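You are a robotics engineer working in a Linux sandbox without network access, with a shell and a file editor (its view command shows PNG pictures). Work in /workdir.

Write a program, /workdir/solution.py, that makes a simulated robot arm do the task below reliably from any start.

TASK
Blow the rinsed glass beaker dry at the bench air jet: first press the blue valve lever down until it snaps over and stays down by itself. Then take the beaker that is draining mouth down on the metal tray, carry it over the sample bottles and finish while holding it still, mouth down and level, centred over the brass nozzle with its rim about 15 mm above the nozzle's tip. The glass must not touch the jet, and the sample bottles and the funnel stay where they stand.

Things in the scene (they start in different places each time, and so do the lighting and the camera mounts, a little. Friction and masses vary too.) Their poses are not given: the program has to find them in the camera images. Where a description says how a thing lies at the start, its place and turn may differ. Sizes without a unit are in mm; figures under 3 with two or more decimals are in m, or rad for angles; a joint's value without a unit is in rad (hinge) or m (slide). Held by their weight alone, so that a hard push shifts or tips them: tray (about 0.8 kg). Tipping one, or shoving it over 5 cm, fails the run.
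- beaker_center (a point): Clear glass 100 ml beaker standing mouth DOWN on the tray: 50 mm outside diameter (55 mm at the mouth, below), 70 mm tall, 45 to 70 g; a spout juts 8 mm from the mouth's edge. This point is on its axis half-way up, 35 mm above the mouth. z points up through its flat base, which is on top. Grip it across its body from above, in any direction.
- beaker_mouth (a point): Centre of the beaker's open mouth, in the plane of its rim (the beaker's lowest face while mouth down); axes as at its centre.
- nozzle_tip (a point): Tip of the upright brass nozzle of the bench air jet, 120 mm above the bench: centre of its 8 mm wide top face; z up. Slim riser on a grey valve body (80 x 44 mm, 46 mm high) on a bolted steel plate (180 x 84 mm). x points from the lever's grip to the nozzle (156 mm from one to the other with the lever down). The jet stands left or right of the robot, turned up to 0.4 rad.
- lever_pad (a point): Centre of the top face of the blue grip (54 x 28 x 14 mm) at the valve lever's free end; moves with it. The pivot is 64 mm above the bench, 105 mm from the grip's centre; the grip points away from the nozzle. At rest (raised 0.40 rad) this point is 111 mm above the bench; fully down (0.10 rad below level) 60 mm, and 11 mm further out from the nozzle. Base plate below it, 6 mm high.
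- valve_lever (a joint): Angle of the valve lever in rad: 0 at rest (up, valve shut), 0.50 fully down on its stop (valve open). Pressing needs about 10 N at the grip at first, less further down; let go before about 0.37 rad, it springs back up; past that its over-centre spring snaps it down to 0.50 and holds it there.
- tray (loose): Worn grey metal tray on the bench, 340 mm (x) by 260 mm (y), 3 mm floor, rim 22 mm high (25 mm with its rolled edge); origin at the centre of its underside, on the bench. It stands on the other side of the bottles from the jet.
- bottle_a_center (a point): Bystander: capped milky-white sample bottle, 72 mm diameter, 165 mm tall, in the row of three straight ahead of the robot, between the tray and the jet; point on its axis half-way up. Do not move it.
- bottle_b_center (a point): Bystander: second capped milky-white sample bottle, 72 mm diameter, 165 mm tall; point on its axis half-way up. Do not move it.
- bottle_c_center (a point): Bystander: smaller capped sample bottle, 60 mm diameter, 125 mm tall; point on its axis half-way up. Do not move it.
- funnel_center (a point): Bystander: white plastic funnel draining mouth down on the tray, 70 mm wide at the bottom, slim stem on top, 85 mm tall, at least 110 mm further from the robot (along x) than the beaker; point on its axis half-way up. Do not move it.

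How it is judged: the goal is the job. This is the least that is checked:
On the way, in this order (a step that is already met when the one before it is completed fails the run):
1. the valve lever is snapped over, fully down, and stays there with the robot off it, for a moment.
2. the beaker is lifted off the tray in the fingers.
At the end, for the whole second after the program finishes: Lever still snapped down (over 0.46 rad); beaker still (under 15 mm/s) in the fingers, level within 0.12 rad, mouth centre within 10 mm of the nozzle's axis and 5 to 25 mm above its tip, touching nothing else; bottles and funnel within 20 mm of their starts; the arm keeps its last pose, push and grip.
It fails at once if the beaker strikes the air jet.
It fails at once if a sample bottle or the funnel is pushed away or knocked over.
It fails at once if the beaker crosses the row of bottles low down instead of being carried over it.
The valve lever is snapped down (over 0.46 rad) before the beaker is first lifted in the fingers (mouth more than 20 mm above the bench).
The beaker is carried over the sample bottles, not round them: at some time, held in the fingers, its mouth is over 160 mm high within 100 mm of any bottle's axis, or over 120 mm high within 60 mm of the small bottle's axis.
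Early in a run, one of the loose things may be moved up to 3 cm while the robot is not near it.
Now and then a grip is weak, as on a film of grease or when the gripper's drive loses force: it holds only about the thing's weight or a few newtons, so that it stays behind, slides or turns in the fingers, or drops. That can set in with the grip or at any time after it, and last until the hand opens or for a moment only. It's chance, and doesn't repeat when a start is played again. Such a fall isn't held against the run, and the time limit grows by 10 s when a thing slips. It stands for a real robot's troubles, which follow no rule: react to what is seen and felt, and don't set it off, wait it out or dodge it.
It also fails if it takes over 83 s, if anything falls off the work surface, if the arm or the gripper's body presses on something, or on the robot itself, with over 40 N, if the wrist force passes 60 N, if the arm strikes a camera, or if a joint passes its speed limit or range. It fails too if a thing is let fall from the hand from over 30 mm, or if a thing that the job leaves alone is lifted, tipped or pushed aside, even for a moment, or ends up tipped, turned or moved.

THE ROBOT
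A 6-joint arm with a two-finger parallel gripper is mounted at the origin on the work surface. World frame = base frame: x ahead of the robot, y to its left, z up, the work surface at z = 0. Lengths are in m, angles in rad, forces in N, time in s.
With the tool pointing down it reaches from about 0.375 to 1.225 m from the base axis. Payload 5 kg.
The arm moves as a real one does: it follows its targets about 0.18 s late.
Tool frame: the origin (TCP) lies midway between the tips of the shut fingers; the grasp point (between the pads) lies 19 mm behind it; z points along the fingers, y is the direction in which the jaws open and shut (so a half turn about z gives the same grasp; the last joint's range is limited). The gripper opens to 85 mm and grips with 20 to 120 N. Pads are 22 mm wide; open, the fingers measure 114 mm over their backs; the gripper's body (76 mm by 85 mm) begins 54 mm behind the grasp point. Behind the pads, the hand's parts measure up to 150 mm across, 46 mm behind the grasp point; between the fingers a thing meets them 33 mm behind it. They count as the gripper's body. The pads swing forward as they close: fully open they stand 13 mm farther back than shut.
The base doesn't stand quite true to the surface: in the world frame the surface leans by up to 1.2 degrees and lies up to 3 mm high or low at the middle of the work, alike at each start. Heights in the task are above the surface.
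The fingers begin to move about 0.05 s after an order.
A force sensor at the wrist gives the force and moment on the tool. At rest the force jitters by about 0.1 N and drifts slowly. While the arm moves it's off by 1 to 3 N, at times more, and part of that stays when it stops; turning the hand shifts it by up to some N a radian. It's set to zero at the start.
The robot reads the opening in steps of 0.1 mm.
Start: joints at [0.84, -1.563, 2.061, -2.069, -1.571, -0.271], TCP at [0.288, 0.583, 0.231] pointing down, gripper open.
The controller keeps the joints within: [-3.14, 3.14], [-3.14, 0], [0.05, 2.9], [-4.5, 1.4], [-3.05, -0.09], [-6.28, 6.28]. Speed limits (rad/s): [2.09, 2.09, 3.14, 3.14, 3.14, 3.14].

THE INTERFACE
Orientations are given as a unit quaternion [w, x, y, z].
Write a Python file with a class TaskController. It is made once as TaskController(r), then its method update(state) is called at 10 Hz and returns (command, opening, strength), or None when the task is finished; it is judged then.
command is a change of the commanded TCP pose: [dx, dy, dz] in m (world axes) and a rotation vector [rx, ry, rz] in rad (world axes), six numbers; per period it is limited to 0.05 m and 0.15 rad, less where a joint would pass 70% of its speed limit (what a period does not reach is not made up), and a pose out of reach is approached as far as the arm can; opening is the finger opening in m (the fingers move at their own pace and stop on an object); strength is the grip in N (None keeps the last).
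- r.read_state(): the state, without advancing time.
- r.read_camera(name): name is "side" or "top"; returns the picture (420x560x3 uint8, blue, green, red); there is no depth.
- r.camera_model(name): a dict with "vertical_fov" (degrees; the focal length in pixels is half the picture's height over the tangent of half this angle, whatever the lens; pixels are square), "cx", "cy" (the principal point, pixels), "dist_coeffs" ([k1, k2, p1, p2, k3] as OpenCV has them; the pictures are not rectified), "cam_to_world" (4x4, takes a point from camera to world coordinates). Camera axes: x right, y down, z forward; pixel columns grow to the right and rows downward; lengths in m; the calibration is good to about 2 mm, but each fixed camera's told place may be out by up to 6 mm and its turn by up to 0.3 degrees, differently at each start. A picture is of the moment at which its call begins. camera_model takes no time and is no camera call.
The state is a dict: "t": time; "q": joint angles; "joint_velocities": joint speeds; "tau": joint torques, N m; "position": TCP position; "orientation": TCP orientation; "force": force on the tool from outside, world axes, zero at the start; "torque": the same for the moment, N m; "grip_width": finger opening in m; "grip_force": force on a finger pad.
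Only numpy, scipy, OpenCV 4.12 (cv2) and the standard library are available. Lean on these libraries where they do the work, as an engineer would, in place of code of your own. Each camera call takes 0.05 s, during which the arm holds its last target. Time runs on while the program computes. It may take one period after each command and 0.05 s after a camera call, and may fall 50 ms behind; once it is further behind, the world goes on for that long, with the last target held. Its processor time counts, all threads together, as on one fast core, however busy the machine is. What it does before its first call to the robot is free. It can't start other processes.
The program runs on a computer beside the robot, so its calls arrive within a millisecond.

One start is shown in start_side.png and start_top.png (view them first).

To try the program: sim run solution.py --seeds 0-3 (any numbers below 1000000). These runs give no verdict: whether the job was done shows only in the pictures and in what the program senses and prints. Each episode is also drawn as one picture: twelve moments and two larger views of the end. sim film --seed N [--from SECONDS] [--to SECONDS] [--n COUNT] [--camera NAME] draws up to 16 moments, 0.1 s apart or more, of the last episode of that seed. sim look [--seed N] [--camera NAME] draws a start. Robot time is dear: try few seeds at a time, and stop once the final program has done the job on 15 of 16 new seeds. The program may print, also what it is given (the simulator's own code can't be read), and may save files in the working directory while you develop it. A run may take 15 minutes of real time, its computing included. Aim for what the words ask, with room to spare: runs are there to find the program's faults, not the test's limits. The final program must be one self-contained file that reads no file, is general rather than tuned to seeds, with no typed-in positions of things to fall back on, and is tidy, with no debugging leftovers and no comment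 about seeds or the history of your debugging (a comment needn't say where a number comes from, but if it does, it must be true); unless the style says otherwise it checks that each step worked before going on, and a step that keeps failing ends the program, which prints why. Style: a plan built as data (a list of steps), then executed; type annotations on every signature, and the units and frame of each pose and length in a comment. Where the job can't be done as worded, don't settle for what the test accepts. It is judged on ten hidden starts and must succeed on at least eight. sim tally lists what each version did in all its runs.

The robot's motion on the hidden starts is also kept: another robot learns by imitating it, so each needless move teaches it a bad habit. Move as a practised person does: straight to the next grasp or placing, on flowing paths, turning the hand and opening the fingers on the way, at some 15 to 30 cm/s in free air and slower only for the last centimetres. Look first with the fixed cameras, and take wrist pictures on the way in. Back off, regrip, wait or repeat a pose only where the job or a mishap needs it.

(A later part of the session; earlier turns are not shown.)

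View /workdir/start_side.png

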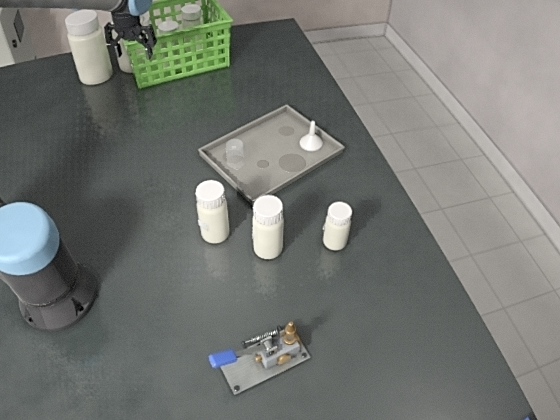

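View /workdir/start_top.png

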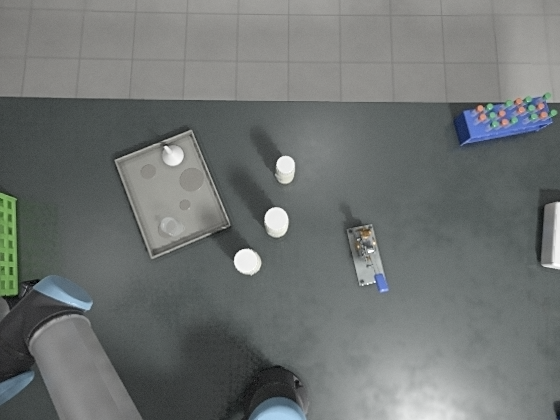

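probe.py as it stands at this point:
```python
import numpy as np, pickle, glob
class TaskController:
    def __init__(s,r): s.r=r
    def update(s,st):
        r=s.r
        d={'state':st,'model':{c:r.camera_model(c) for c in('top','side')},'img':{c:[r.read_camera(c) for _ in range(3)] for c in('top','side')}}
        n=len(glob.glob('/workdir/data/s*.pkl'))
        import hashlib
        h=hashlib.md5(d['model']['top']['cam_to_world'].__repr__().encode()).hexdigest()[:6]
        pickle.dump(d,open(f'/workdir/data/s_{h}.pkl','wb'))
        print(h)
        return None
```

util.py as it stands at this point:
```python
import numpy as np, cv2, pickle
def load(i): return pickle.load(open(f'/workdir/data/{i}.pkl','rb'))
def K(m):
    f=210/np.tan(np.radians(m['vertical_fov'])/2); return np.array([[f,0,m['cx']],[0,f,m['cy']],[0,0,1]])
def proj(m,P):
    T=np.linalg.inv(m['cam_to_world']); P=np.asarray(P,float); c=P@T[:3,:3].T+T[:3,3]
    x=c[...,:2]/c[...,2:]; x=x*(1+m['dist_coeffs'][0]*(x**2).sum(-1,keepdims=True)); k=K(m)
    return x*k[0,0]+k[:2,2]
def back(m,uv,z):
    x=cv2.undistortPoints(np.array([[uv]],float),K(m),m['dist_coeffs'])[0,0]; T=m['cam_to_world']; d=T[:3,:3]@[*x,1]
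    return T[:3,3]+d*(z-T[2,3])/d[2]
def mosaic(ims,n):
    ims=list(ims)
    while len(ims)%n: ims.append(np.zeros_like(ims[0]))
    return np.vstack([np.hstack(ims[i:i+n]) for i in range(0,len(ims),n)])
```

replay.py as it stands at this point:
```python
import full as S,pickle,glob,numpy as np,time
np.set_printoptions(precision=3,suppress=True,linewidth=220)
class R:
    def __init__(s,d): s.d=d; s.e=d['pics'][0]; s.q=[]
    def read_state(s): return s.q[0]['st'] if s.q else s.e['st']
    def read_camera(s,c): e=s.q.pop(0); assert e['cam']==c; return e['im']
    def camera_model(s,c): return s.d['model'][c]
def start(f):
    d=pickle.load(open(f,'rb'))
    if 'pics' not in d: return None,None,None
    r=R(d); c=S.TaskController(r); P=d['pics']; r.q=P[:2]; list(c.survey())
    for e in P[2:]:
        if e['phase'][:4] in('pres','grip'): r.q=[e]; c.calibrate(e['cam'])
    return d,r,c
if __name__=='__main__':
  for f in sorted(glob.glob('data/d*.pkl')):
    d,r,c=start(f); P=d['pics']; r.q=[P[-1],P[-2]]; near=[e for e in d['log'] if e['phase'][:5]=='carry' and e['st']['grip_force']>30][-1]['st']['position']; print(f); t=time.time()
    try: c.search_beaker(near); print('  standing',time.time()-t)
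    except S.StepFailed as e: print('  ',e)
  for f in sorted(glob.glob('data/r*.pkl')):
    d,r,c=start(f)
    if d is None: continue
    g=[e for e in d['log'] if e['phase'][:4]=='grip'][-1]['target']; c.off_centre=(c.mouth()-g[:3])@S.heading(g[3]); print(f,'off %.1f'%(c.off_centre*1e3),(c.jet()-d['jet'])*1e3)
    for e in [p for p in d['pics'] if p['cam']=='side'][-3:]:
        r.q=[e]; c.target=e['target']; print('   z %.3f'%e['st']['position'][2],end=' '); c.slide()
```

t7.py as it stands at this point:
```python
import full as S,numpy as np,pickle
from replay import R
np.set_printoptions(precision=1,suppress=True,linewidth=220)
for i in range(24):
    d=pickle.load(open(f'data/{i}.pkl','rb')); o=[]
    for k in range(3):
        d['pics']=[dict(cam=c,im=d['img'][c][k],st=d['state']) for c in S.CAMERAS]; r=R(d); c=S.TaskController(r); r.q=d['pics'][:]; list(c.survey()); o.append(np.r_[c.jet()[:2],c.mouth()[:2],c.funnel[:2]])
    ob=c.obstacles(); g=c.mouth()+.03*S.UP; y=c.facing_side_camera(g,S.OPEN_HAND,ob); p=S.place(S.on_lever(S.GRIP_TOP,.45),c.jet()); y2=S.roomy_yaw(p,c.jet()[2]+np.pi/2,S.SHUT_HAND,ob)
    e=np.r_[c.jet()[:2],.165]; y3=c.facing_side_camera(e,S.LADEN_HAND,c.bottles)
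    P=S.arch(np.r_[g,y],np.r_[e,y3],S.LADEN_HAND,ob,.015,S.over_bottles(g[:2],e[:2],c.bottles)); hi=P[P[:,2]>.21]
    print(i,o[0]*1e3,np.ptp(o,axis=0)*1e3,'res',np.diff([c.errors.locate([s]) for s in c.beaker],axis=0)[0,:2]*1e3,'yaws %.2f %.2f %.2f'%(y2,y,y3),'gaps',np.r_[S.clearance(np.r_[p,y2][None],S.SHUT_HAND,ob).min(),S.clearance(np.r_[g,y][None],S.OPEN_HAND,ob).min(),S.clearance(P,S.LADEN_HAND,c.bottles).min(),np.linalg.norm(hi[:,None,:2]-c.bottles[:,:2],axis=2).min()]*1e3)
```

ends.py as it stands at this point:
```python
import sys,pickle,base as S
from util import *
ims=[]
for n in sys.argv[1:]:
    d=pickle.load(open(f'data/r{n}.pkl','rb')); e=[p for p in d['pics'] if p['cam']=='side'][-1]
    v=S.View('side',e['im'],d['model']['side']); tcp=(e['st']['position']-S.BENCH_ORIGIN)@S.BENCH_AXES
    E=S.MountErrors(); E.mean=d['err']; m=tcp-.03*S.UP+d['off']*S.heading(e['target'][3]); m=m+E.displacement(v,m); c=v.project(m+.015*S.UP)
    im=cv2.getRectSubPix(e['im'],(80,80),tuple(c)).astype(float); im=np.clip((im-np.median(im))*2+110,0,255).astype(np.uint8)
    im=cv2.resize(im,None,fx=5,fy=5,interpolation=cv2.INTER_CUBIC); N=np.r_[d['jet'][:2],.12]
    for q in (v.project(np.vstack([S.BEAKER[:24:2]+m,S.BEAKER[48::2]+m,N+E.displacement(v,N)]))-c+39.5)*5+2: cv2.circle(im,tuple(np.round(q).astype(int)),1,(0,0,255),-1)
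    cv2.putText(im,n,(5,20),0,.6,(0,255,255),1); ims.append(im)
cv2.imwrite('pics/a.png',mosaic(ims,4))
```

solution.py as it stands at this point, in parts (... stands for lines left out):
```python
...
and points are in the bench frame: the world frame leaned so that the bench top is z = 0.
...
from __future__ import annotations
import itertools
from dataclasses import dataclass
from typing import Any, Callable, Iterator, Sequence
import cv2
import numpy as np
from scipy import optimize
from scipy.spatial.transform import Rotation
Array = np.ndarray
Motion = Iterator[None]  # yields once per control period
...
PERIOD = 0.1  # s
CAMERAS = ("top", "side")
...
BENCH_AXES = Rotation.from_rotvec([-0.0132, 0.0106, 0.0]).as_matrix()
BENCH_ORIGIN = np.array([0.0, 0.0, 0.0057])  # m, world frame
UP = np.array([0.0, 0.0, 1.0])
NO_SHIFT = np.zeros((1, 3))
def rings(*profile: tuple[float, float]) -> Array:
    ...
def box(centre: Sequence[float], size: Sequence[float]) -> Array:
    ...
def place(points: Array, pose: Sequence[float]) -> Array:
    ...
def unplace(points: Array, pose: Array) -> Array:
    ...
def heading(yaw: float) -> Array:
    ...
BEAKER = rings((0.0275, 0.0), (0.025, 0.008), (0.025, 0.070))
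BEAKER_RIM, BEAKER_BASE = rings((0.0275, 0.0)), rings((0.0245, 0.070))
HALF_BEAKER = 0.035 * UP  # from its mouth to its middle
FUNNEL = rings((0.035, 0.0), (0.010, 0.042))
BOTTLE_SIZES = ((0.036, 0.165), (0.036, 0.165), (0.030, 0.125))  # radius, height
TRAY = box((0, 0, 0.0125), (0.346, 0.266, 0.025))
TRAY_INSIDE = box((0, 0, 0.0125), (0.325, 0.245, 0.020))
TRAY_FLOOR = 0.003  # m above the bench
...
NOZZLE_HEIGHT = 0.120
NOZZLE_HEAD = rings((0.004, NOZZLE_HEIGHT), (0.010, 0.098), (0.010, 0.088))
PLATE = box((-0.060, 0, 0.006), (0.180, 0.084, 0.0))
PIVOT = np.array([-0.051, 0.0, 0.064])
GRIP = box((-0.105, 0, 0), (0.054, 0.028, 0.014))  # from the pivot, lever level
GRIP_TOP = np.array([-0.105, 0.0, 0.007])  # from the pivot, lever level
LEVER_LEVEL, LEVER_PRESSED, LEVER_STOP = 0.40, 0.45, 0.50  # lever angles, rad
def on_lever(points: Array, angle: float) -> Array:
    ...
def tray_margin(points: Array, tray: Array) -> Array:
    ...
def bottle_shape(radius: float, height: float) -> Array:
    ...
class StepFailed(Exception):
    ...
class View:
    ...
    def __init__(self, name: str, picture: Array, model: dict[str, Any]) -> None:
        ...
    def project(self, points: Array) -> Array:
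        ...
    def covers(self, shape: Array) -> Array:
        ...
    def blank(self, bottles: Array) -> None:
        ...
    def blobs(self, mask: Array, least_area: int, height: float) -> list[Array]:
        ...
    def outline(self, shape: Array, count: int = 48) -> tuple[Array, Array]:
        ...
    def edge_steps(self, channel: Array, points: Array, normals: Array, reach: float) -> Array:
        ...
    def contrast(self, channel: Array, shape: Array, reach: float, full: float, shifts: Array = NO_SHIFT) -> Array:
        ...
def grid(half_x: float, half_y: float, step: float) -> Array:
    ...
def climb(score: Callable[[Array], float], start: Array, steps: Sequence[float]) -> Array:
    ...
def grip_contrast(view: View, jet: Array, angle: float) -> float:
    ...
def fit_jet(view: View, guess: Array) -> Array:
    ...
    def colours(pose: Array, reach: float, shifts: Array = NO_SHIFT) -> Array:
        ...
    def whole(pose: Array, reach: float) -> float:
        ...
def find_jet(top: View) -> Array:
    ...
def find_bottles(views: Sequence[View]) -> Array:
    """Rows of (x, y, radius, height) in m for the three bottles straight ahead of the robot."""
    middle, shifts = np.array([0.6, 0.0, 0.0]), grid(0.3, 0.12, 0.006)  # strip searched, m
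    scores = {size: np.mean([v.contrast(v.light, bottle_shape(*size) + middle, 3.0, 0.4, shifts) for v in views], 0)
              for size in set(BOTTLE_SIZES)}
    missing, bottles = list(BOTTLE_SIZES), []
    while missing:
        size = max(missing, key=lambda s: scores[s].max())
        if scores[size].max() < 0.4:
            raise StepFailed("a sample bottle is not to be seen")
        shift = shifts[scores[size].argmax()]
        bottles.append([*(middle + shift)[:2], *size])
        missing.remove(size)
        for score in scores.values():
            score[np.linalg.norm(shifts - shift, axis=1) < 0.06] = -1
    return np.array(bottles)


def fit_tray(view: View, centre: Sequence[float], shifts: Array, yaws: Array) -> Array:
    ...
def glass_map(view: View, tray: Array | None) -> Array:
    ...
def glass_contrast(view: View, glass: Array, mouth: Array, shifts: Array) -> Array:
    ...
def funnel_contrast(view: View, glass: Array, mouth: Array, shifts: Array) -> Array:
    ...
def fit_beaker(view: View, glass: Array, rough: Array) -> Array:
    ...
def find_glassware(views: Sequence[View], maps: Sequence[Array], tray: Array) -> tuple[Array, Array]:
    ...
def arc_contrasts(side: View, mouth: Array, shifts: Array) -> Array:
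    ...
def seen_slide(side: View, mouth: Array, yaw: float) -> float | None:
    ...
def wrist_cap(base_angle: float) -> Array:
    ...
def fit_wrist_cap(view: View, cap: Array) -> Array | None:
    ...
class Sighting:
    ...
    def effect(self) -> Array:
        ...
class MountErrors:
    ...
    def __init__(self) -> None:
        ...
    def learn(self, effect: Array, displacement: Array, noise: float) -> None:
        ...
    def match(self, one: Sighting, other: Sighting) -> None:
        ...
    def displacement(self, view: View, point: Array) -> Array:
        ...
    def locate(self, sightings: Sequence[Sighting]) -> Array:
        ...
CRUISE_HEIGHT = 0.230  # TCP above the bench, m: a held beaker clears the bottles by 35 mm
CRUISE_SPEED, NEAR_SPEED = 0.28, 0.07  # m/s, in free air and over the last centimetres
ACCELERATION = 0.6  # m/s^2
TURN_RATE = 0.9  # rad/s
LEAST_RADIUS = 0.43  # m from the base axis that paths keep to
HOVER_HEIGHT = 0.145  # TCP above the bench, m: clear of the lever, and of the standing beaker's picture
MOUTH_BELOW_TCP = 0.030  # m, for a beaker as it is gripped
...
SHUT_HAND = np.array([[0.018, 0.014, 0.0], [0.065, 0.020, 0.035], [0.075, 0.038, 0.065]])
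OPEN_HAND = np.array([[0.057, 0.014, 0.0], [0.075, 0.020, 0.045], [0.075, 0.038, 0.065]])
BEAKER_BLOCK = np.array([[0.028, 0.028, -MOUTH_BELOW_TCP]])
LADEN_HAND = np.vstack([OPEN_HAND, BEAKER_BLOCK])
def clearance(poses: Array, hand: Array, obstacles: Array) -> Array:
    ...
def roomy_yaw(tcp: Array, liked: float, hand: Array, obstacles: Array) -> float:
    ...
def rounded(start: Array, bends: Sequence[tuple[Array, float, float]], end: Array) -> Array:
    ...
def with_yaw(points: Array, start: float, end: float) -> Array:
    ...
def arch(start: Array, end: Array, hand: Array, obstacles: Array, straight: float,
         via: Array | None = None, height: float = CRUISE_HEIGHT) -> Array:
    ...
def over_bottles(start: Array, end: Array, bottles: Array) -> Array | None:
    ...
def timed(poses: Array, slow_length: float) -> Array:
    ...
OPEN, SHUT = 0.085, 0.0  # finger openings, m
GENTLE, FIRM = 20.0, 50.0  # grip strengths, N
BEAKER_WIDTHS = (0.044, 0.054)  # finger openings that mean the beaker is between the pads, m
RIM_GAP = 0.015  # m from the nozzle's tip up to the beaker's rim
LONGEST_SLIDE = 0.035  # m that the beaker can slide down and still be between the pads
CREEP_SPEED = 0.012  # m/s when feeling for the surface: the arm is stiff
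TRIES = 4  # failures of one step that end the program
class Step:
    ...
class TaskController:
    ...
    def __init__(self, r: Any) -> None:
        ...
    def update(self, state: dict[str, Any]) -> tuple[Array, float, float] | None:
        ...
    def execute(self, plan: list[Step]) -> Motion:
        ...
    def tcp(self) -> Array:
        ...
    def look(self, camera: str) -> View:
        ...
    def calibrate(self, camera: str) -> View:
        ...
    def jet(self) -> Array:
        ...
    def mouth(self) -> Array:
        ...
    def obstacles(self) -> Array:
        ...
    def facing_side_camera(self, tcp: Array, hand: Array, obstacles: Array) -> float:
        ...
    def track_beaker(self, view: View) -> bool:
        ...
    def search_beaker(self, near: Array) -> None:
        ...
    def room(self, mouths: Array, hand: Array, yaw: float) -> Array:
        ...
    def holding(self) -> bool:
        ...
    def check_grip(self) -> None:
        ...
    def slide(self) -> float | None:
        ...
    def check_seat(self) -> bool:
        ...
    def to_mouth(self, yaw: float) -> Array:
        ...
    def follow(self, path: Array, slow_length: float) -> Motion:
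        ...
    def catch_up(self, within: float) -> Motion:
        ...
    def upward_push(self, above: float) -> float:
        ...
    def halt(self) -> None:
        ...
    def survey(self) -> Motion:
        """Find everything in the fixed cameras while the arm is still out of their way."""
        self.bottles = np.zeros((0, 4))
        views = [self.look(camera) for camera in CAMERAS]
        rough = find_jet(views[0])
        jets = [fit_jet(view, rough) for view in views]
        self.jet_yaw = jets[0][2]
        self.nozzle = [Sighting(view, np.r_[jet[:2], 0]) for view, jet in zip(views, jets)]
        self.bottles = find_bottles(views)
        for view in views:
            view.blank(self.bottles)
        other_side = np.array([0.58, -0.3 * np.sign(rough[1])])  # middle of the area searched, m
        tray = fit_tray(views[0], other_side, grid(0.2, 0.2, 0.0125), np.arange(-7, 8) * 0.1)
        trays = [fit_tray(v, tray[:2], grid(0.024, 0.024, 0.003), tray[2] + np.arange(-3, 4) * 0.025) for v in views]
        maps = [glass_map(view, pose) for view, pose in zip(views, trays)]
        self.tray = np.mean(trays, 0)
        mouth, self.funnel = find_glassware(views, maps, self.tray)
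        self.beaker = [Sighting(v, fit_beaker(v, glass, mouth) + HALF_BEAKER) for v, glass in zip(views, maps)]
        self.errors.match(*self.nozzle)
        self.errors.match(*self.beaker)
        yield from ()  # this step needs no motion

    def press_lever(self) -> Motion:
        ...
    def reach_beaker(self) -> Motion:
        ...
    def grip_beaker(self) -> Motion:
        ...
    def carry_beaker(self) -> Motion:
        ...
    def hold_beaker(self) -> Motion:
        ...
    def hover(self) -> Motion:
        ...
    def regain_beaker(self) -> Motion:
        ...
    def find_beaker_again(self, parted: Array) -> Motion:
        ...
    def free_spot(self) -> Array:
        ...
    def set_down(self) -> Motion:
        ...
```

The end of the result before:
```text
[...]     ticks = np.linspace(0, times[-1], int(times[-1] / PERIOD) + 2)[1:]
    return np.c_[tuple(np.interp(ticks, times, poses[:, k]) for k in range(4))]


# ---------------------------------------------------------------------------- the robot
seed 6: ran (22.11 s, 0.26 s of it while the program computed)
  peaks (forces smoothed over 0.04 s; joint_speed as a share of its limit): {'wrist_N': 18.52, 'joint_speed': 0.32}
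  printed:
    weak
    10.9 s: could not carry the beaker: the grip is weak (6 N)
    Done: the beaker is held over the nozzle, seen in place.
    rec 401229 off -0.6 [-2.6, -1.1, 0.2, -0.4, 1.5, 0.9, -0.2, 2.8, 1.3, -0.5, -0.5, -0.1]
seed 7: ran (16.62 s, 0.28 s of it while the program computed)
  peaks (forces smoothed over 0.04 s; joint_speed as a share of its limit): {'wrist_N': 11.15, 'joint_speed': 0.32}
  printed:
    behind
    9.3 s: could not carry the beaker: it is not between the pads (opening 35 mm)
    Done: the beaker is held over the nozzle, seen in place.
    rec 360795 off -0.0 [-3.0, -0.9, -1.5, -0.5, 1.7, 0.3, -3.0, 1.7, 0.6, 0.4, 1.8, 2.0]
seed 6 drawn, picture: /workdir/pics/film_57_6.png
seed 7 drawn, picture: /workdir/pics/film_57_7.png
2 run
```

```bash
cd /workdir; sim run dev.py --seeds 6; sim run solution.py --seeds 100-107
```

```text
seed 6: ran (23.24 s, 0.24 s of it while the program computed)
  peaks (forces smoothed over 0.04 s; joint_speed as a share of its limit): {'wrist_N': 11.29, 'joint_speed': 0.32}
  printed:
    weak
    11.7 s: could not carry the beaker: injected at [ 0.55157536 -0.13260068  0.17351888]
    Done: the beaker is held over the nozzle, seen in place.
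    rec 401229 off -0.6 [-2.5, -1.4, 0.4, -0.3, 1.5, 0.7, -0.3, 2.6, 1.4, -0.4, -0.5, -0.2]
seed 6 drawn, picture: /workdir/pics/film_58_6.png
1 run
seed 100: ran (13.37 s, 0.22 s of it while the program computed)
  peaks (forces smoothed over 0.04 s; joint_speed as a share of its limit): {'wrist_N': 10.72, 'joint_speed': 0.43}
  printed:
    Done: the beaker is held over the nozzle, seen in place.
seed 101: ran (15.76 s, 0.31 s of it while the program computed)
  peaks (forces smoothed over 0.04 s; joint_speed as a share of its limit): {'wrist_N': 10.74, 'joint_speed': 0.32}
  printed:
    Done: the beaker is held over the nozzle, seen in place.
seed 102: ran (2.19 s, 0.49 s of it while the program computed)
  peaks (forces smoothed over 0.04 s; joint_speed as a share of its limit): {'wrist_N': 0.03, 'joint_speed': 0.0}
  printed:
    0.1 s: could not survey the bench: a sample bottle is not to be seen
    0.3 s: could not survey the bench: a sample bottle is not to be seen
    0.5 s: could not survey the bench: a sample bottle is not to be seen
    0.7 s: could not survey the bench: a sample bottle is not to be seen
    Stopping: could not survey the bench in 4 tries.
seed 103: ran (12.9 s, 0.25 s of it while the program computed)
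  peaks (forces smoothed over 0.04 s; joint_speed as a share of its limit): {'wrist_N': 10.36, 'joint_speed': 0.38}
  printed:
    Done: the beaker is held over the nozzle, seen in place.
seed 104: ran (12.59 s, 0.24 s of it while the program computed)
  peaks (forces smoothed over 0.04 s; joint_speed as a share of its limit): {'wrist_N': 10.84, 'joint_speed': 0.4}
  printed:
    Done: the beaker is held over the nozzle, seen in place.
seed 105: ran (13.97 s, 0.22 s of it while the program computed)
  peaks (forces smoothed over 0.04 s; joint_speed as a share of its limit): {'wrist_N': 11.28, 'joint_speed': 0.33}
  printed:
    Done: the beaker is held over the nozzle, seen in place.
seed 106: ran (14.85 s, 0.3 s of it while the program computed)
  peaks (forces smoothed over 0.04 s; joint_speed as a share of its limit): {'wrist_N': 11.03, 'joint_speed': 0.34}
  printed:
    Done: the beaker is held over the nozzle, too faint to see.
seed 107: ran (13.02 s, 0.28 s of it while the program computed)
  peaks (forces smoothed over 0.04 s; joint_speed as a share of its limit): {'wrist_N': 10.95, 'joint_speed': 0.33}
  printed:
    Done: the beaker is held over the nozzle, seen in place.
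seed 100 drawn, picture: /workdir/pics/film_66_100.png
seed 101 drawn, picture: /workdir/pics/film_66_101.png
seed 103 drawn, picture: /workdir/pics/film_66_103.png
seed 104 drawn, picture: /workdir/pics/film_66_104.png
seed 105 drawn, picture: /workdir/pics/film_66_105.png
seed 106 drawn, picture: /workdir/pics/film_66_106.png
seed 107 drawn, picture: /workdir/pics/film_66_107.png
8 run
```

```bash
cd /workdir; sed -i 's/range(3)/range(1)/' probe.py; (sim run probe.py --seeds 102; sim run probe.py --seeds 24-63) | grep -A3 ^seed | grep -v -e peaks -e printed -e '^--'| paste - - > seedmap.txt; while read a n b c d h; do mv data/s_$h.pkl data/${n%:}.pkl; done < seedmap.txt
cat > t9.py <<'E'
import full as S,numpy as np,pickle,cv2,sys
from util import mosaic
from replay import R
np.set_printoptions(precision=2,suppress=True,linewidth=220); ims=[]
for i in [102]+list(range(int(sys.argv[1]),64)):
    d=pickle.load(open(f'data/{i}.pkl','rb'))
    d['pics']=[dict(cam=c,im=d['img'][c][0],st=d['state']) for c in S.CAMERAS]; r=R(d); c=S.TaskController(r); r.q=d['pics'][:]
    V=[S.View(n,d['img'][n][0],d['model'][n]) for n in S.CAMERAS]; im=d['img']['top'][0].copy()
    try:
        list(c.survey())
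        bs=[np.mean([v.contrast(v.light,S.bottle_shape(*b[2:])+[*b[:2],0],3,.4) for v in V]) for b in c.bottles]
        gs=[S.glass_contrast(b.view,S.glass_map(b.view,c.tray),b.point-S.HALF_BEAKER,S.NO_SHIFT)[0] for b in c.beaker]
        print(i,np.array(bs),'x %.2f..%.2f y %.3f'%(c.bottles[:,0].min(),c.bottles[:,0].max(),abs(c.bottles[:,1]).max()),'glass',np.array(gs),'res',np.diff([c.errors.locate([s]) for s in c.beaker],axis=0)[0,:2]*1e3,np.diff([c.errors.locate([s]) for s in c.nozzle],axis=0)[0,:2]*1e3,'tray',c.tray,'fun %.0f'%(np.linalg.norm(c.funnel-c.mouth())*1e3))
        for sh in [S.place(S.TRAY,c.tray),S.FUNNEL+c.funnel,S.BEAKER+c.mouth(),S.place(S.PLATE,c.jet())]+[S.bottle_shape(*b[2:])+[*b[:2],0] for b in c.bottles]:
            cv2.polylines(im,[cv2.convexHull((V[0].project(sh)*16).astype(np.int32))],True,(0,0,255),1,cv2.LINE_AA,4)
    except S.StepFailed as e: print(i,e)
    im=im[100:330,110:450].copy(); cv2.putText(im,str(i),(3,18),0,.6,(0,255,255)); ims.append(im)
cv2.imwrite('pics/a.png',mosaic(ims[:42],6))
E
python3 t9.py 24
```

View /workdir/pics/a.png

```text
102 a sample bottle is not to be seen
24 [0.94 0.91 0.86] x 0.44..0.70 y 0.036 glass [0.49 0.66] res [0.49 0.26] [ 0.43 -1.84] tray [ 0.51 -0.2  -0.2 ] fun 249
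25 [0.9  0.85 0.83] x 0.41..0.77 y 0.120 glass [0.7  0.68] res [1.28 2.13] [-0.31 -1.73] tray [ 0.59  0.14 -0.55] fun 228
26 [0.95 0.95 0.94] x 0.43..0.66 y 0.072 glass [0.69 0.76] res [ 2.71 -1.02] [-1.59  0.56] tray [ 0.61 -0.15  0.33] fun 238
27 [0.93 0.93 0.92] x 0.47..0.70 y 0.036 glass [0.67 0.75] res [-0.36 -0.74] [-0.88  1.06] tray [0.44 0.34 0.  ] fun 156
28 [0.97 0.88 0.79] x 0.44..0.64 y 0.120 glass [0.52 0.59] res [ 0.44 -1.  ] [-0.45  0.28] tray [ 0.52  0.19 -0.12] fun 170
29 [0.95 0.94 0.81] x 0.48..0.71 y 0.054 glass [0.7  0.67] res [-0.87 -1.49] [0.61 0.95] tray [ 0.56 -0.17 -0.05] fun 189
30 [0.94 0.87 0.84] x 0.43..0.70 y 0.042 glass [0.55 0.55] res [ 0.78 -0.24] [0.12 0.15] tray [ 0.48  0.22 -0.2 ] fun 139
31 [0.88 0.82 0.74] x 0.43..0.66 y 0.060 glass [0.87 0.87] res [-0.29 -1.46] [-2.06  0.63] tray [ 0.44 -0.27 -0.01] fun 152
32 [0.93 0.84 0.84] x 0.47..0.71 y 0.066 glass [0.83 0.88] res [-1.41 -0.46] [ 1.66 -0.14] tray [0.63 0.32 0.  ] fun 171
33 [0.94 0.92 0.9 ] x 0.46..0.73 y 0.048 glass [0.56 0.58] res [-0.36 -1.47] [0.09 1.12] tray [0.59 0.32 0.3 ] fun 220
34 [0.95 0.82 0.68] x 0.50..0.71 y 0.054 glass [0.8 0.8] res [-1.07 -0.  ] [1.16 0.55] tray [ 0.55 -0.31 -0.16] fun 146
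35 [0.94 0.9  0.9 ] x 0.44..0.71 y 0.024 glass [0.75 0.85] res [ 0.91 -1.97] [-1.37  1.65] tray [0.44 0.31 0.4 ] fun 177
36 [0.92 0.92 0.87] x 0.41..0.70 y 0.030 glass [0.83 0.86] res [-0.39  0.22] [0.41 0.35] tray [ 0.58 -0.36  0.18] fun 104
37 [0.95 0.91 0.79] x 0.40..0.69 y 0.036 glass [0.82 0.84] res [-0.67 -0.44] [-0.14  0.29] tray [ 0.45 -0.33 -0.33] fun 206
38 [0.91 0.87 0.86] x 0.40..0.70 y 0.042 glass [0.69 0.71] res [ 0.86 -0.08] [-1.02  0.44] tray [ 0.5   0.17 -0.09] fun 221
39 [0.93 0.93 0.92] x 0.49..0.74 y 0.042 glass [0.7  0.74] res [-0.78  0.57] [ 1.03 -0.93] tray [ 0.66 -0.27  0.28] fun 186
40 [0.78 0.68 0.72] x 0.43..0.66 y 0.018 glass [0.8  0.73] res [1.29 0.58] [0.95 0.16] tray [ 0.52  0.21 -0.26] fun 109
41 [0.94 0.93 0.91] x 0.50..0.74 y 0.048 glass [0.88 0.83] res [ 0.35 -1.24] [ 0.34 -0.15] tray [ 0.53 -0.19  0.36] fun 138
42 [0.91 0.9  0.87] x 0.47..0.73 y 0.030 glass [0.79 0.85] res [0.92 0.59] [-0.74  0.24] tray [ 0.54 -0.29 -0.28] fun 164
43 [0.95 0.93 0.93] x 0.41..0.71 y 0.024 glass [0.77 0.83] res [ 1.65 -1.56] [-0.4   0.76] tray [ 0.54  0.26 -0.26] fun 194
44 [0.92 0.91 0.82] x 0.46..0.65 y 0.042 glass [0.8  0.74] res [-0.19 -1.69] [-0.14  0.98] tray [0.46 0.37 0.35] fun 147
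45 [0.8  0.81 0.77] x 0.44..0.71 y 0.036 glass [0.64 0.57] res [-1.13 -1.41] [-0.39  2.95] tray [0.55 0.38 0.05] fun 159
46 [0.95 0.9  0.92] x 0.37..0.70 y 0.042 glass [0.69 0.74] res [ 1.05 -0.57] [-1.3   1.11] tray [ 0.56 -0.18 -0.29] fun 108
47 [0.95 0.95 0.44] x 0.47..0.77 y 0.120 glass [0.72 0.77] res [-0.84 -0.89] [-0.23 -0.36] tray [ 0.64 -0.12  0.5 ] fun 164
48 [0.92 0.87 0.88] x 0.42..0.70 y 0.036 glass [0.87 0.93] res [-2.06  0.65] [1.03 0.3 ] tray [0.49 0.35 0.49] fun 140
49 [0.92 0.9  0.89] x 0.44..0.70 y 0.048 glass [0.77 0.81] res [0.16 1.  ] [ 0.26 -0.89] tray [0.46 0.33 0.18] fun 205
50 [0.95 0.94 0.91] x 0.41..0.67 y 0.024 glass [0.87 0.88] res [-0.32  1.13] [ 0.62 -0.83] tray [ 0.62 -0.23 -0.29] fun 101
51 [0.96 0.92 0.91] x 0.46..0.67 y 0.048 glass [0.88 0.88] res [ 0.72 -2.28] [-1.56  1.04] tray [ 0.51 -0.3  -0.43] fun 97
52 [0.96 0.95 0.81] x 0.44..0.70 y 0.054 glass [0.74 0.78] res [ 1.9  -0.71] [-0.81  1.65] tray [0.53 0.31 0.16] fun 235
53 [0.92 0.93 0.92] x 0.49..0.70 y 0.018 glass [0.76 0.81] res [-0.23 -1.1 ] [0.77 1.15] tray [ 0.66 -0.25  0.08] fun 185
54 [0.96 0.96 0.9 ] x 0.44..0.65 y 0.054 glass [0.75 0.83] res [-2.33  1.55] [ 1.33 -1.03] tray [ 0.46 -0.38 -0.2 ] fun 165
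55 [0.93 0.9  0.89] x 0.43..0.71 y 0.036 glass [0.73 0.77] res [ 2.74 -0.13] [-1.4   0.43] tray [ 0.49 -0.23 -0.18] fun 191
56 [0.94 0.91 0.64] x 0.44..0.79 y 0.120 glass [0.74 0.69] res [ 0.33 -0.79] [-0.5   1.09] tray [ 0.67  0.15 -0.15] fun 232
57 [0.95 0.94 0.91] x 0.40..0.71 y 0.024 glass [0.8  0.87] res [ 0.71 -1.52] [-0.68  0.92] tray [ 0.48 -0.23  0.1 ] fun 100
58 [0.95 0.95 0.86] x 0.44..0.70 y 0.060 glass [0.96 0.91] res [ 0.46 -0.17] [-0.74  0.44] tray [0.52 0.38 0.43] fun 120
59 [0.94 0.93 0.93] x 0.42..0.69 y 0.054 glass [0.79 0.86] res [-0.03 -0.32] [0.08 1.1 ] tray [ 0.5   0.39 -0.08] fun 200
60 [0.92 0.91 0.88] x 0.42..0.75 y 0.042 glass [0.8  0.88] res [-1.02 -0.37] [-0.45  0.63] tray [ 0.51 -0.32 -0.03] fun 215
61 [0.97 0.97 0.76] x 0.47..0.67 y 0.042 glass [0.81 0.89] res [-0.42 -1.5 ] [-0.24  0.5 ] tray [ 0.51 -0.25 -0.28] fun 151
62 [0.96 0.95 0.91] x 0.49..0.67 y 0.024 glass [0.75 0.83] res [-0.48 -0.69] [1.05 0.38] tray [0.46 0.37 0.35] fun 154
63 [0.86 0.82 0.8 ] x 0.44..0.70 y 0.024 glass [0.85 0.85] res [1.56 0.19] [-0.78  1.55] tray [0.56 0.32 0.  ] fun 210
```

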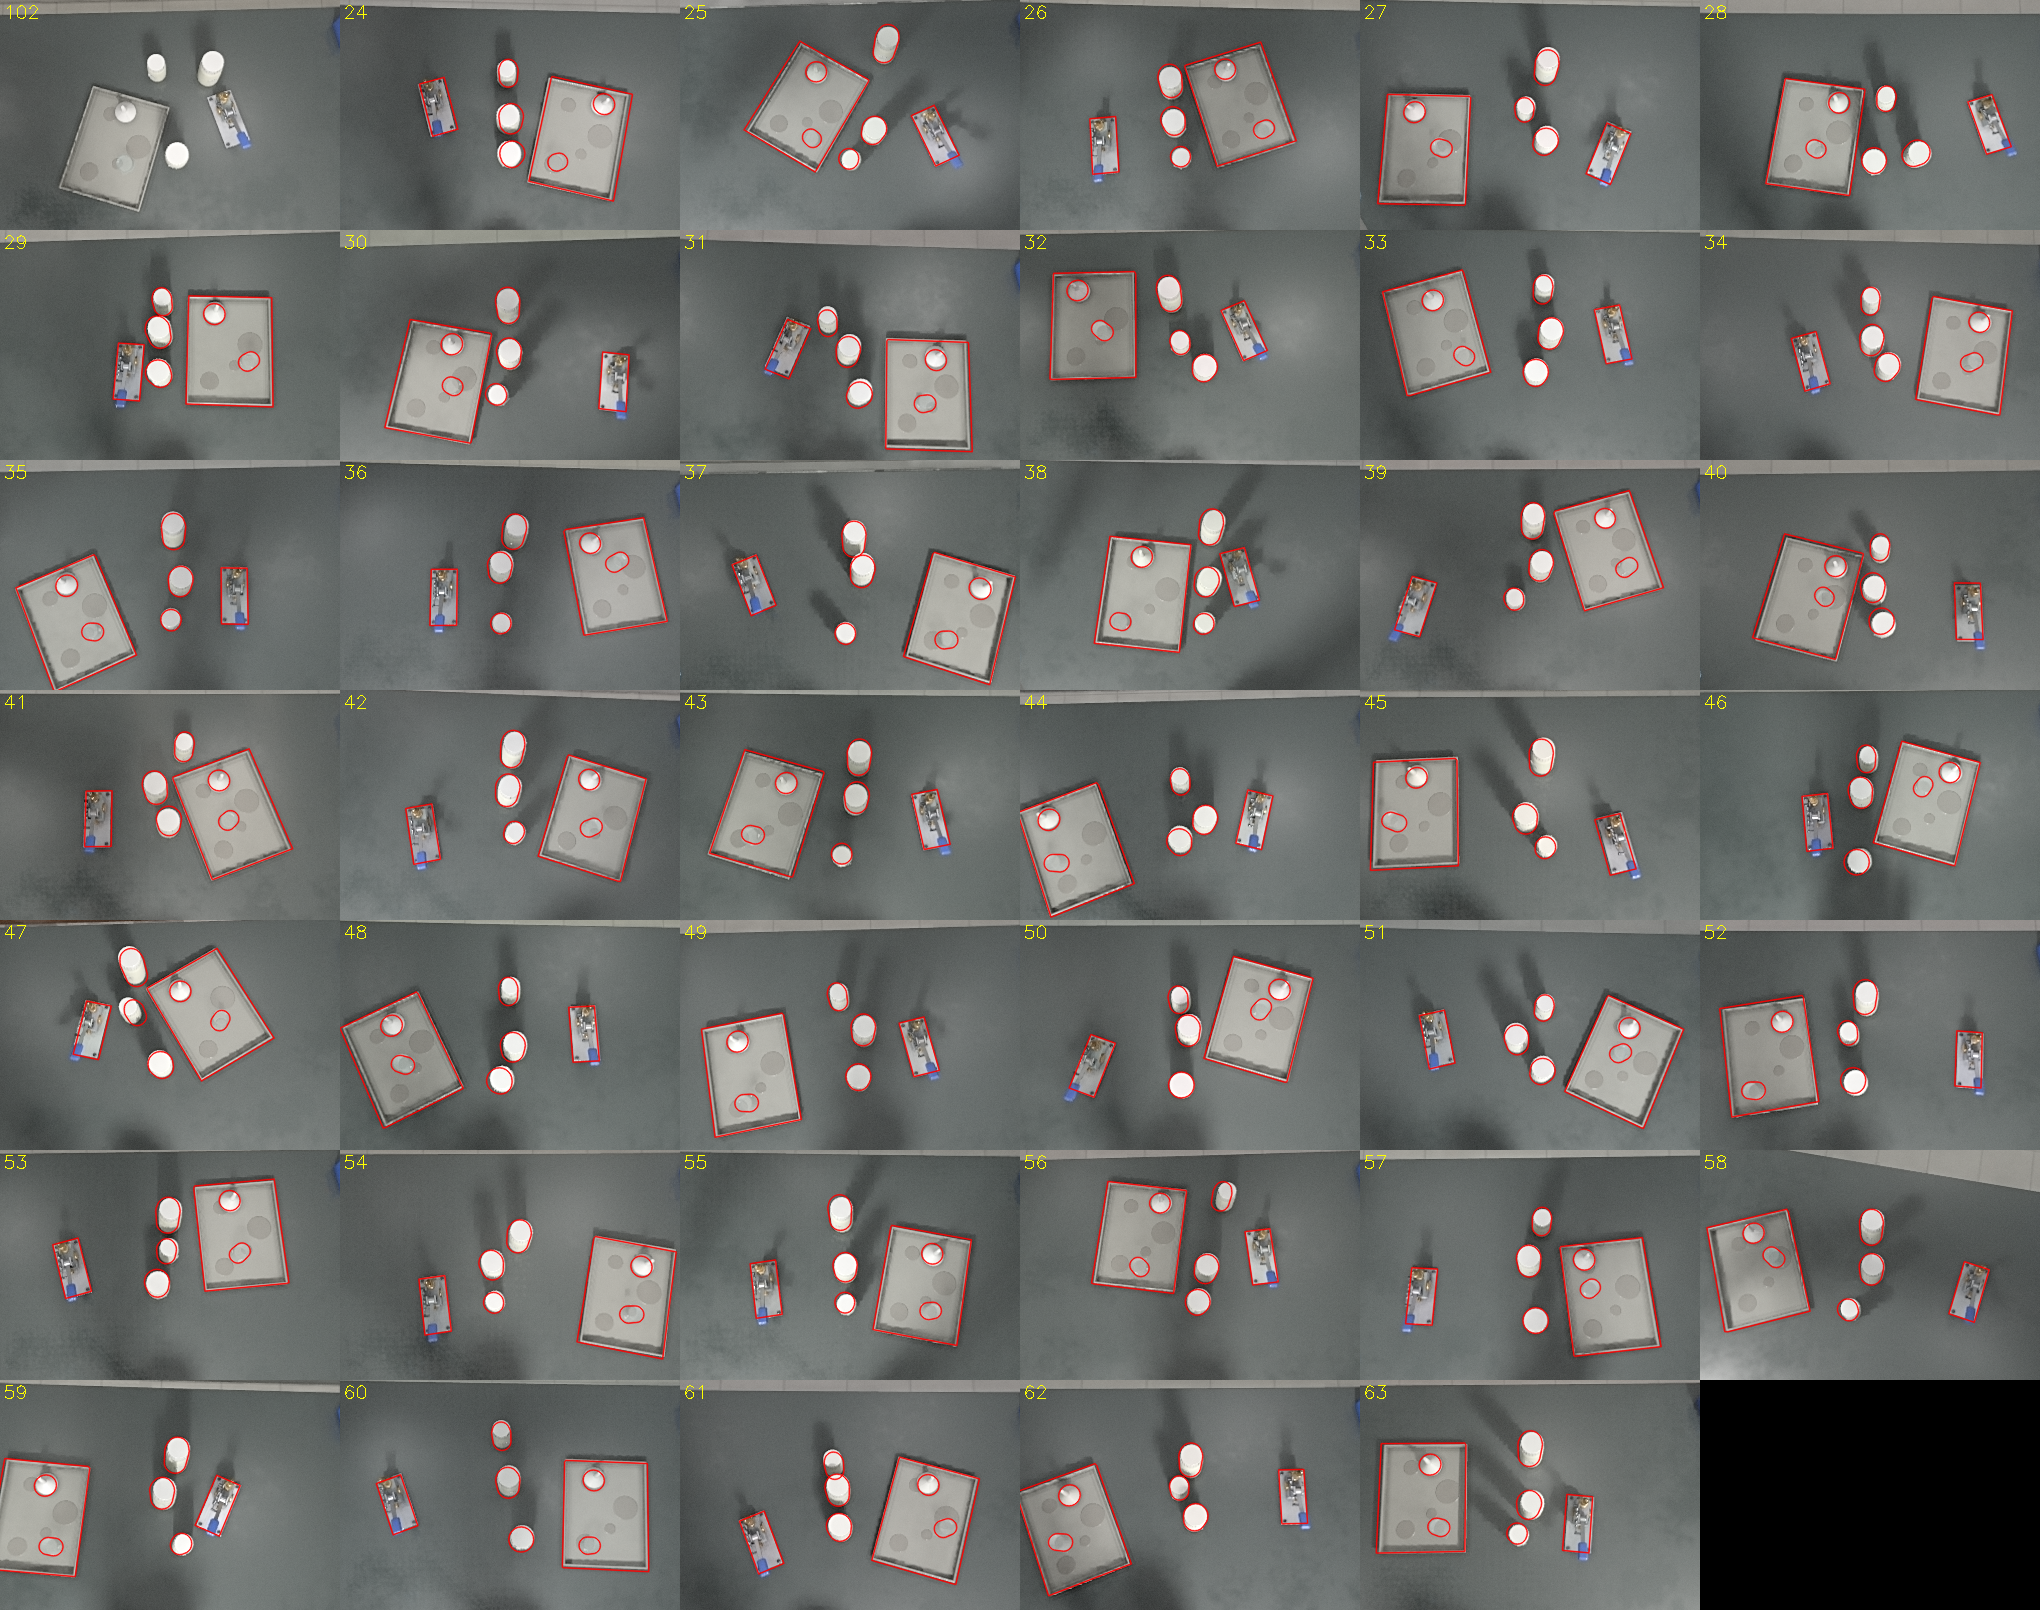

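```bash
cd /workdir; sed -i 's/grid(0.3, 0.12, 0.006)  # strip searched/grid(0.33, 0.28, 0.007)  # area searched/; s/grid(0.2, 0.2, 0.0125)/grid(0.2, 0.25, 0.0125)/; s/for the three bottles straight ahead of the robot/for the three bottles ahead of the robot/' solution.py; cp solution.py full.py
cat > t7.py <<'E'
import full as S,numpy as np,pickle
from replay import R
np.set_printoptions(precision=0,suppress=True,linewidth=220)
for i in [102,*range(64)]:
    d=pickle.load(open(f'data/{i}.pkl','rb'))
    d['pics']=[dict(cam=c,im=d['img'][c][0],st=d['state']) for c in S.CAMERAS]; r=R(d); c=S.TaskController(r); r.q=d['pics'][:]; list(c.survey())
    V=[S.View(n,d['img'][n][0],d['model'][n]) for n in S.CAMERAS]; bs=min(np.mean([v.contrast(v.light,S.bottle_shape(*b[2:])+[*b[:2],0],3,.4) for v in V]) for b in c.bottles)
    ob=c.obstacles(); g=c.mouth()+.03*S.UP; y=c.facing_side_camera(g,S.OPEN_HAND,ob); t,p=(S.place(S.on_lever(S.GRIP_TOP,a),c.jet()) for a in(0,.45)); y2=S.roomy_yaw(p,c.jet()[2]+np.pi/2,S.SHUT_HAND,ob)
    e=np.r_[c.jet()[:2],.165]; y3=c.facing_side_camera(e,S.LADEN_HAND,c.bottles); via=S.over_bottles(g[:2],e[:2],c.bottles)
    A=S.arch(c.target,np.r_[t,y2],S.SHUT_HAND,ob,.025); B=S.arch(np.r_[p,y2],np.r_[g,y],S.OPEN_HAND,ob,.07)
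    P=S.arch(np.r_[g,y],np.r_[e,y3],S.LADEN_HAND,ob,.015,via); hi=P[P[:,2]>.21]
    print(i,'%.2f'%bs,'yaws %.2f %.2f %.2f'%(y2,y,y3),'gaps',np.r_[S.clearance(A,S.SHUT_HAND,ob).min(),S.clearance(np.r_[p,y2][None],S.SHUT_HAND,ob).min(),S.clearance(B,S.OPEN_HAND,ob).min(),S.clearance(P,S.LADEN_HAND,ob[:-1]).min()]*1e3,'over %.0f'%(np.linalg.norm(hi[:,None,:2]-c.bottles[:,:2],axis=2).min()*1e3),'via' if via is not None else '','rmin %.2f'%min(np.linalg.norm(Q[:,:2],axis=1).min() for Q in(A,B,P)),[len(S.timed(Q,.02)) for Q in(A,B,P)])
E
python3 t7.py
```

```text
102 0.78 yaws 1.89 1.48 0.46 gaps [56. 66. 45. 32.] over 40 via rmin 0.44 [40, 29, 29]
0 0.87 yaws 1.66 1.44 1.03 gaps [47. 66. 42. 30.] over 10  rmin 0.46 [37, 27, 27]
1 0.77 yaws 1.83 1.11 1.43 gaps [56. 66. 65. 35.] over 32  rmin 0.43 [21, 38, 33]
2 0.78 yaws 1.32 1.32 1.04 gaps [56. 66. 54. 31.] over 14  rmin 0.44 [39, 33, 31]
3 0.92 yaws 1.55 1.49 0.91 gaps [56. 66. 52. 34.] over 43  rmin 0.44 [40, 33, 32]
4 0.92 yaws 1.80 1.08 1.30 gaps [56. 66. 51. 32.] over 2  rmin 0.49 [25, 33, 31]
5 0.92 yaws 1.49 0.70 1.23 gaps [56. 66. 35. 31.] over 36  rmin 0.52 [23, 37, 34]
6 0.86 yaws 1.72 1.46 1.22 gaps [42. 45. 43. 54.] over 39  rmin 0.42 [37, 35, 28]
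7 0.83 yaws 1.18 1.98 1.18 gaps [55. 66. 35. 32.] over 20  rmin 0.41 [37, 31, 28]
8 0.83 yaws 1.52 1.45 1.09 gaps [56. 66. 49. 34.] over 3  rmin 0.44 [38, 32, 31]
9 0.80 yaws 1.86 1.35 1.27 gaps [49. 58. 36. 35.] over 10  rmin 0.42 [37, 34, 29]
10 0.78 yaws 1.72 1.63 1.36 gaps [56. 66. 35. 33.] over 13  rmin 0.44 [23, 34, 31]
11 0.81 yaws 1.23 0.80 1.43 gaps [56. 66. 38. 35.] over 40  rmin 0.43 [17, 45, 39]
12 0.79 yaws 1.70 1.82 0.95 gaps [56. 66. 35. 23.] over 2  rmin 0.44 [41, 35, 32]
13 0.91 yaws 1.66 1.04 1.30 gaps [56. 66. 53. 33.] over 22  rmin 0.44 [25, 36, 34]
14 0.92 yaws 1.79 1.36 1.06 gaps [56. 66. 42. 35.] over 41  rmin 0.43 [43, 39, 34]
15 0.81 yaws 1.75 1.52 1.10 gaps [56. 66. 64. 33.] over 15  rmin 0.43 [43, 37, 33]
16 0.85 yaws 1.87 1.29 1.34 gaps [36. 36. 30. 36.] over 39 via rmin 0.44 [27, 26, 25]
17 0.93 yaws 1.51 1.35 0.96 gaps [56. 66. 37. 35.] over 5  rmin 0.44 [42, 39, 36]
18 0.89 yaws 1.68 1.27 0.88 gaps [56. 66. 60. 33.] over 43  rmin 0.44 [43, 36, 32]
19 0.95 yaws 1.80 1.35 1.15 gaps [56. 66. 55. 30.] over 3  rmin 0.44 [38, 32, 28]
20 0.92 yaws 1.26 1.41 1.18 gaps [56. 66. 66. 35.] over 40 via rmin 0.41 [38, 33, 31]
21 0.84 yaws 1.51 1.25 1.21 gaps [56. 66. 43. 34.] over 49  rmin 0.41 [39, 36, 31]
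22 0.92 yaws 1.85 1.35 1.14 gaps [56. 66. 61. 35.] over 31  rmin 0.43 [44, 43, 37]
23 0.91 yaws 1.33 1.34 1.19 gaps [56. 66. 59. 35.] over 12  rmin 0.41 [40, 35, 32]
24 0.87 yaws 1.87 1.44 1.27 gaps [56. 66. 41. 33.] over 38  rmin 0.44 [24, 29, 31]
25 0.79 yaws 1.97 1.41 1.17 gaps [56. 66. 51. 33.] over 13  rmin 0.43 [42, 32, 27]
26 0.94 yaws 1.68 1.17 1.37 gaps [56. 66. 61. 33.] over 9  rmin 0.43 [21, 35, 31]
27 0.92 yaws 1.18 1.45 1.18 gaps [56. 66. 62. 33.] over 9  rmin 0.41 [39, 36, 33]
28 0.79 yaws 1.88 1.40 0.86 gaps [56. 66. 53. 35.] over 46 via rmin 0.44 [45, 37, 34]
29 0.83 yaws 1.66 1.23 1.33 gaps [38. 40. 33. 32.] over 38 via rmin 0.43 [25, 31, 30]
30 0.84 yaws 1.43 1.46 1.14 gaps [56. 66. 40. 34.] over 48  rmin 0.43 [42, 34, 32]
31 0.68 yaws 1.21 1.38 1.23 gaps [56. 66. 54. 31.] over 10  rmin 0.45 [25, 33, 30]
32 0.84 yaws 1.95 1.31 1.06 gaps [51. 66. 49. 35.] over 41 via rmin 0.44 [39, 34, 29]
33 0.91 yaws 1.78 1.37 0.96 gaps [56. 66. 56. 31.] over 18  rmin 0.43 [41, 33, 30]
34 0.66 yaws 1.88 1.14 1.33 gaps [56. 66. 47. 32.] over 20  rmin 0.45 [25, 34, 32]
35 0.89 yaws 1.54 1.50 1.14 gaps [56. 66. 63. 32.] over 37  rmin 0.44 [38, 33, 30]
36 0.85 yaws 1.59 0.88 1.33 gaps [56. 66. 53. 33.] over 9  rmin 0.44 [24, 37, 33]
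37 0.79 yaws 1.96 1.47 1.31 gaps [56. 66. 65. 65.] over 45 via rmin 0.42 [23, 36, 37]
38 0.84 yaws 1.84 1.51 1.13 gaps [39. 40. 34. 31.] over 36  rmin 0.42 [37, 31, 28]
39 0.92 yaws 1.30 0.99 1.39 gaps [56. 66. 62. 35.] over 23  rmin 0.48 [17, 42, 37]
Traceback (most recent call last):
  File "/workdir/t7.py", line 6, in <module>
    d['pics']=[dict(cam=c,im=d['img'][c][0],st=d['state']) for c in S.CAMERAS]; r=R(d); c=S.TaskController(r); r.q=d['pics'][:]; list(c.survey())
                                                                                                                                 ~~~~^^^^^^^^^^^^
  File "/workdir/full.py", line 736, in survey
    self.bottles = find_bottles(views)
                   ~~~~~~~~~~~~^^^^^^^
  File "/workdir/full.py", line 243, in find_bottles
    raise StepFailed("a sample bottle is not to be seen")
full.StepFailed: a sample bottle is not to be seen
```

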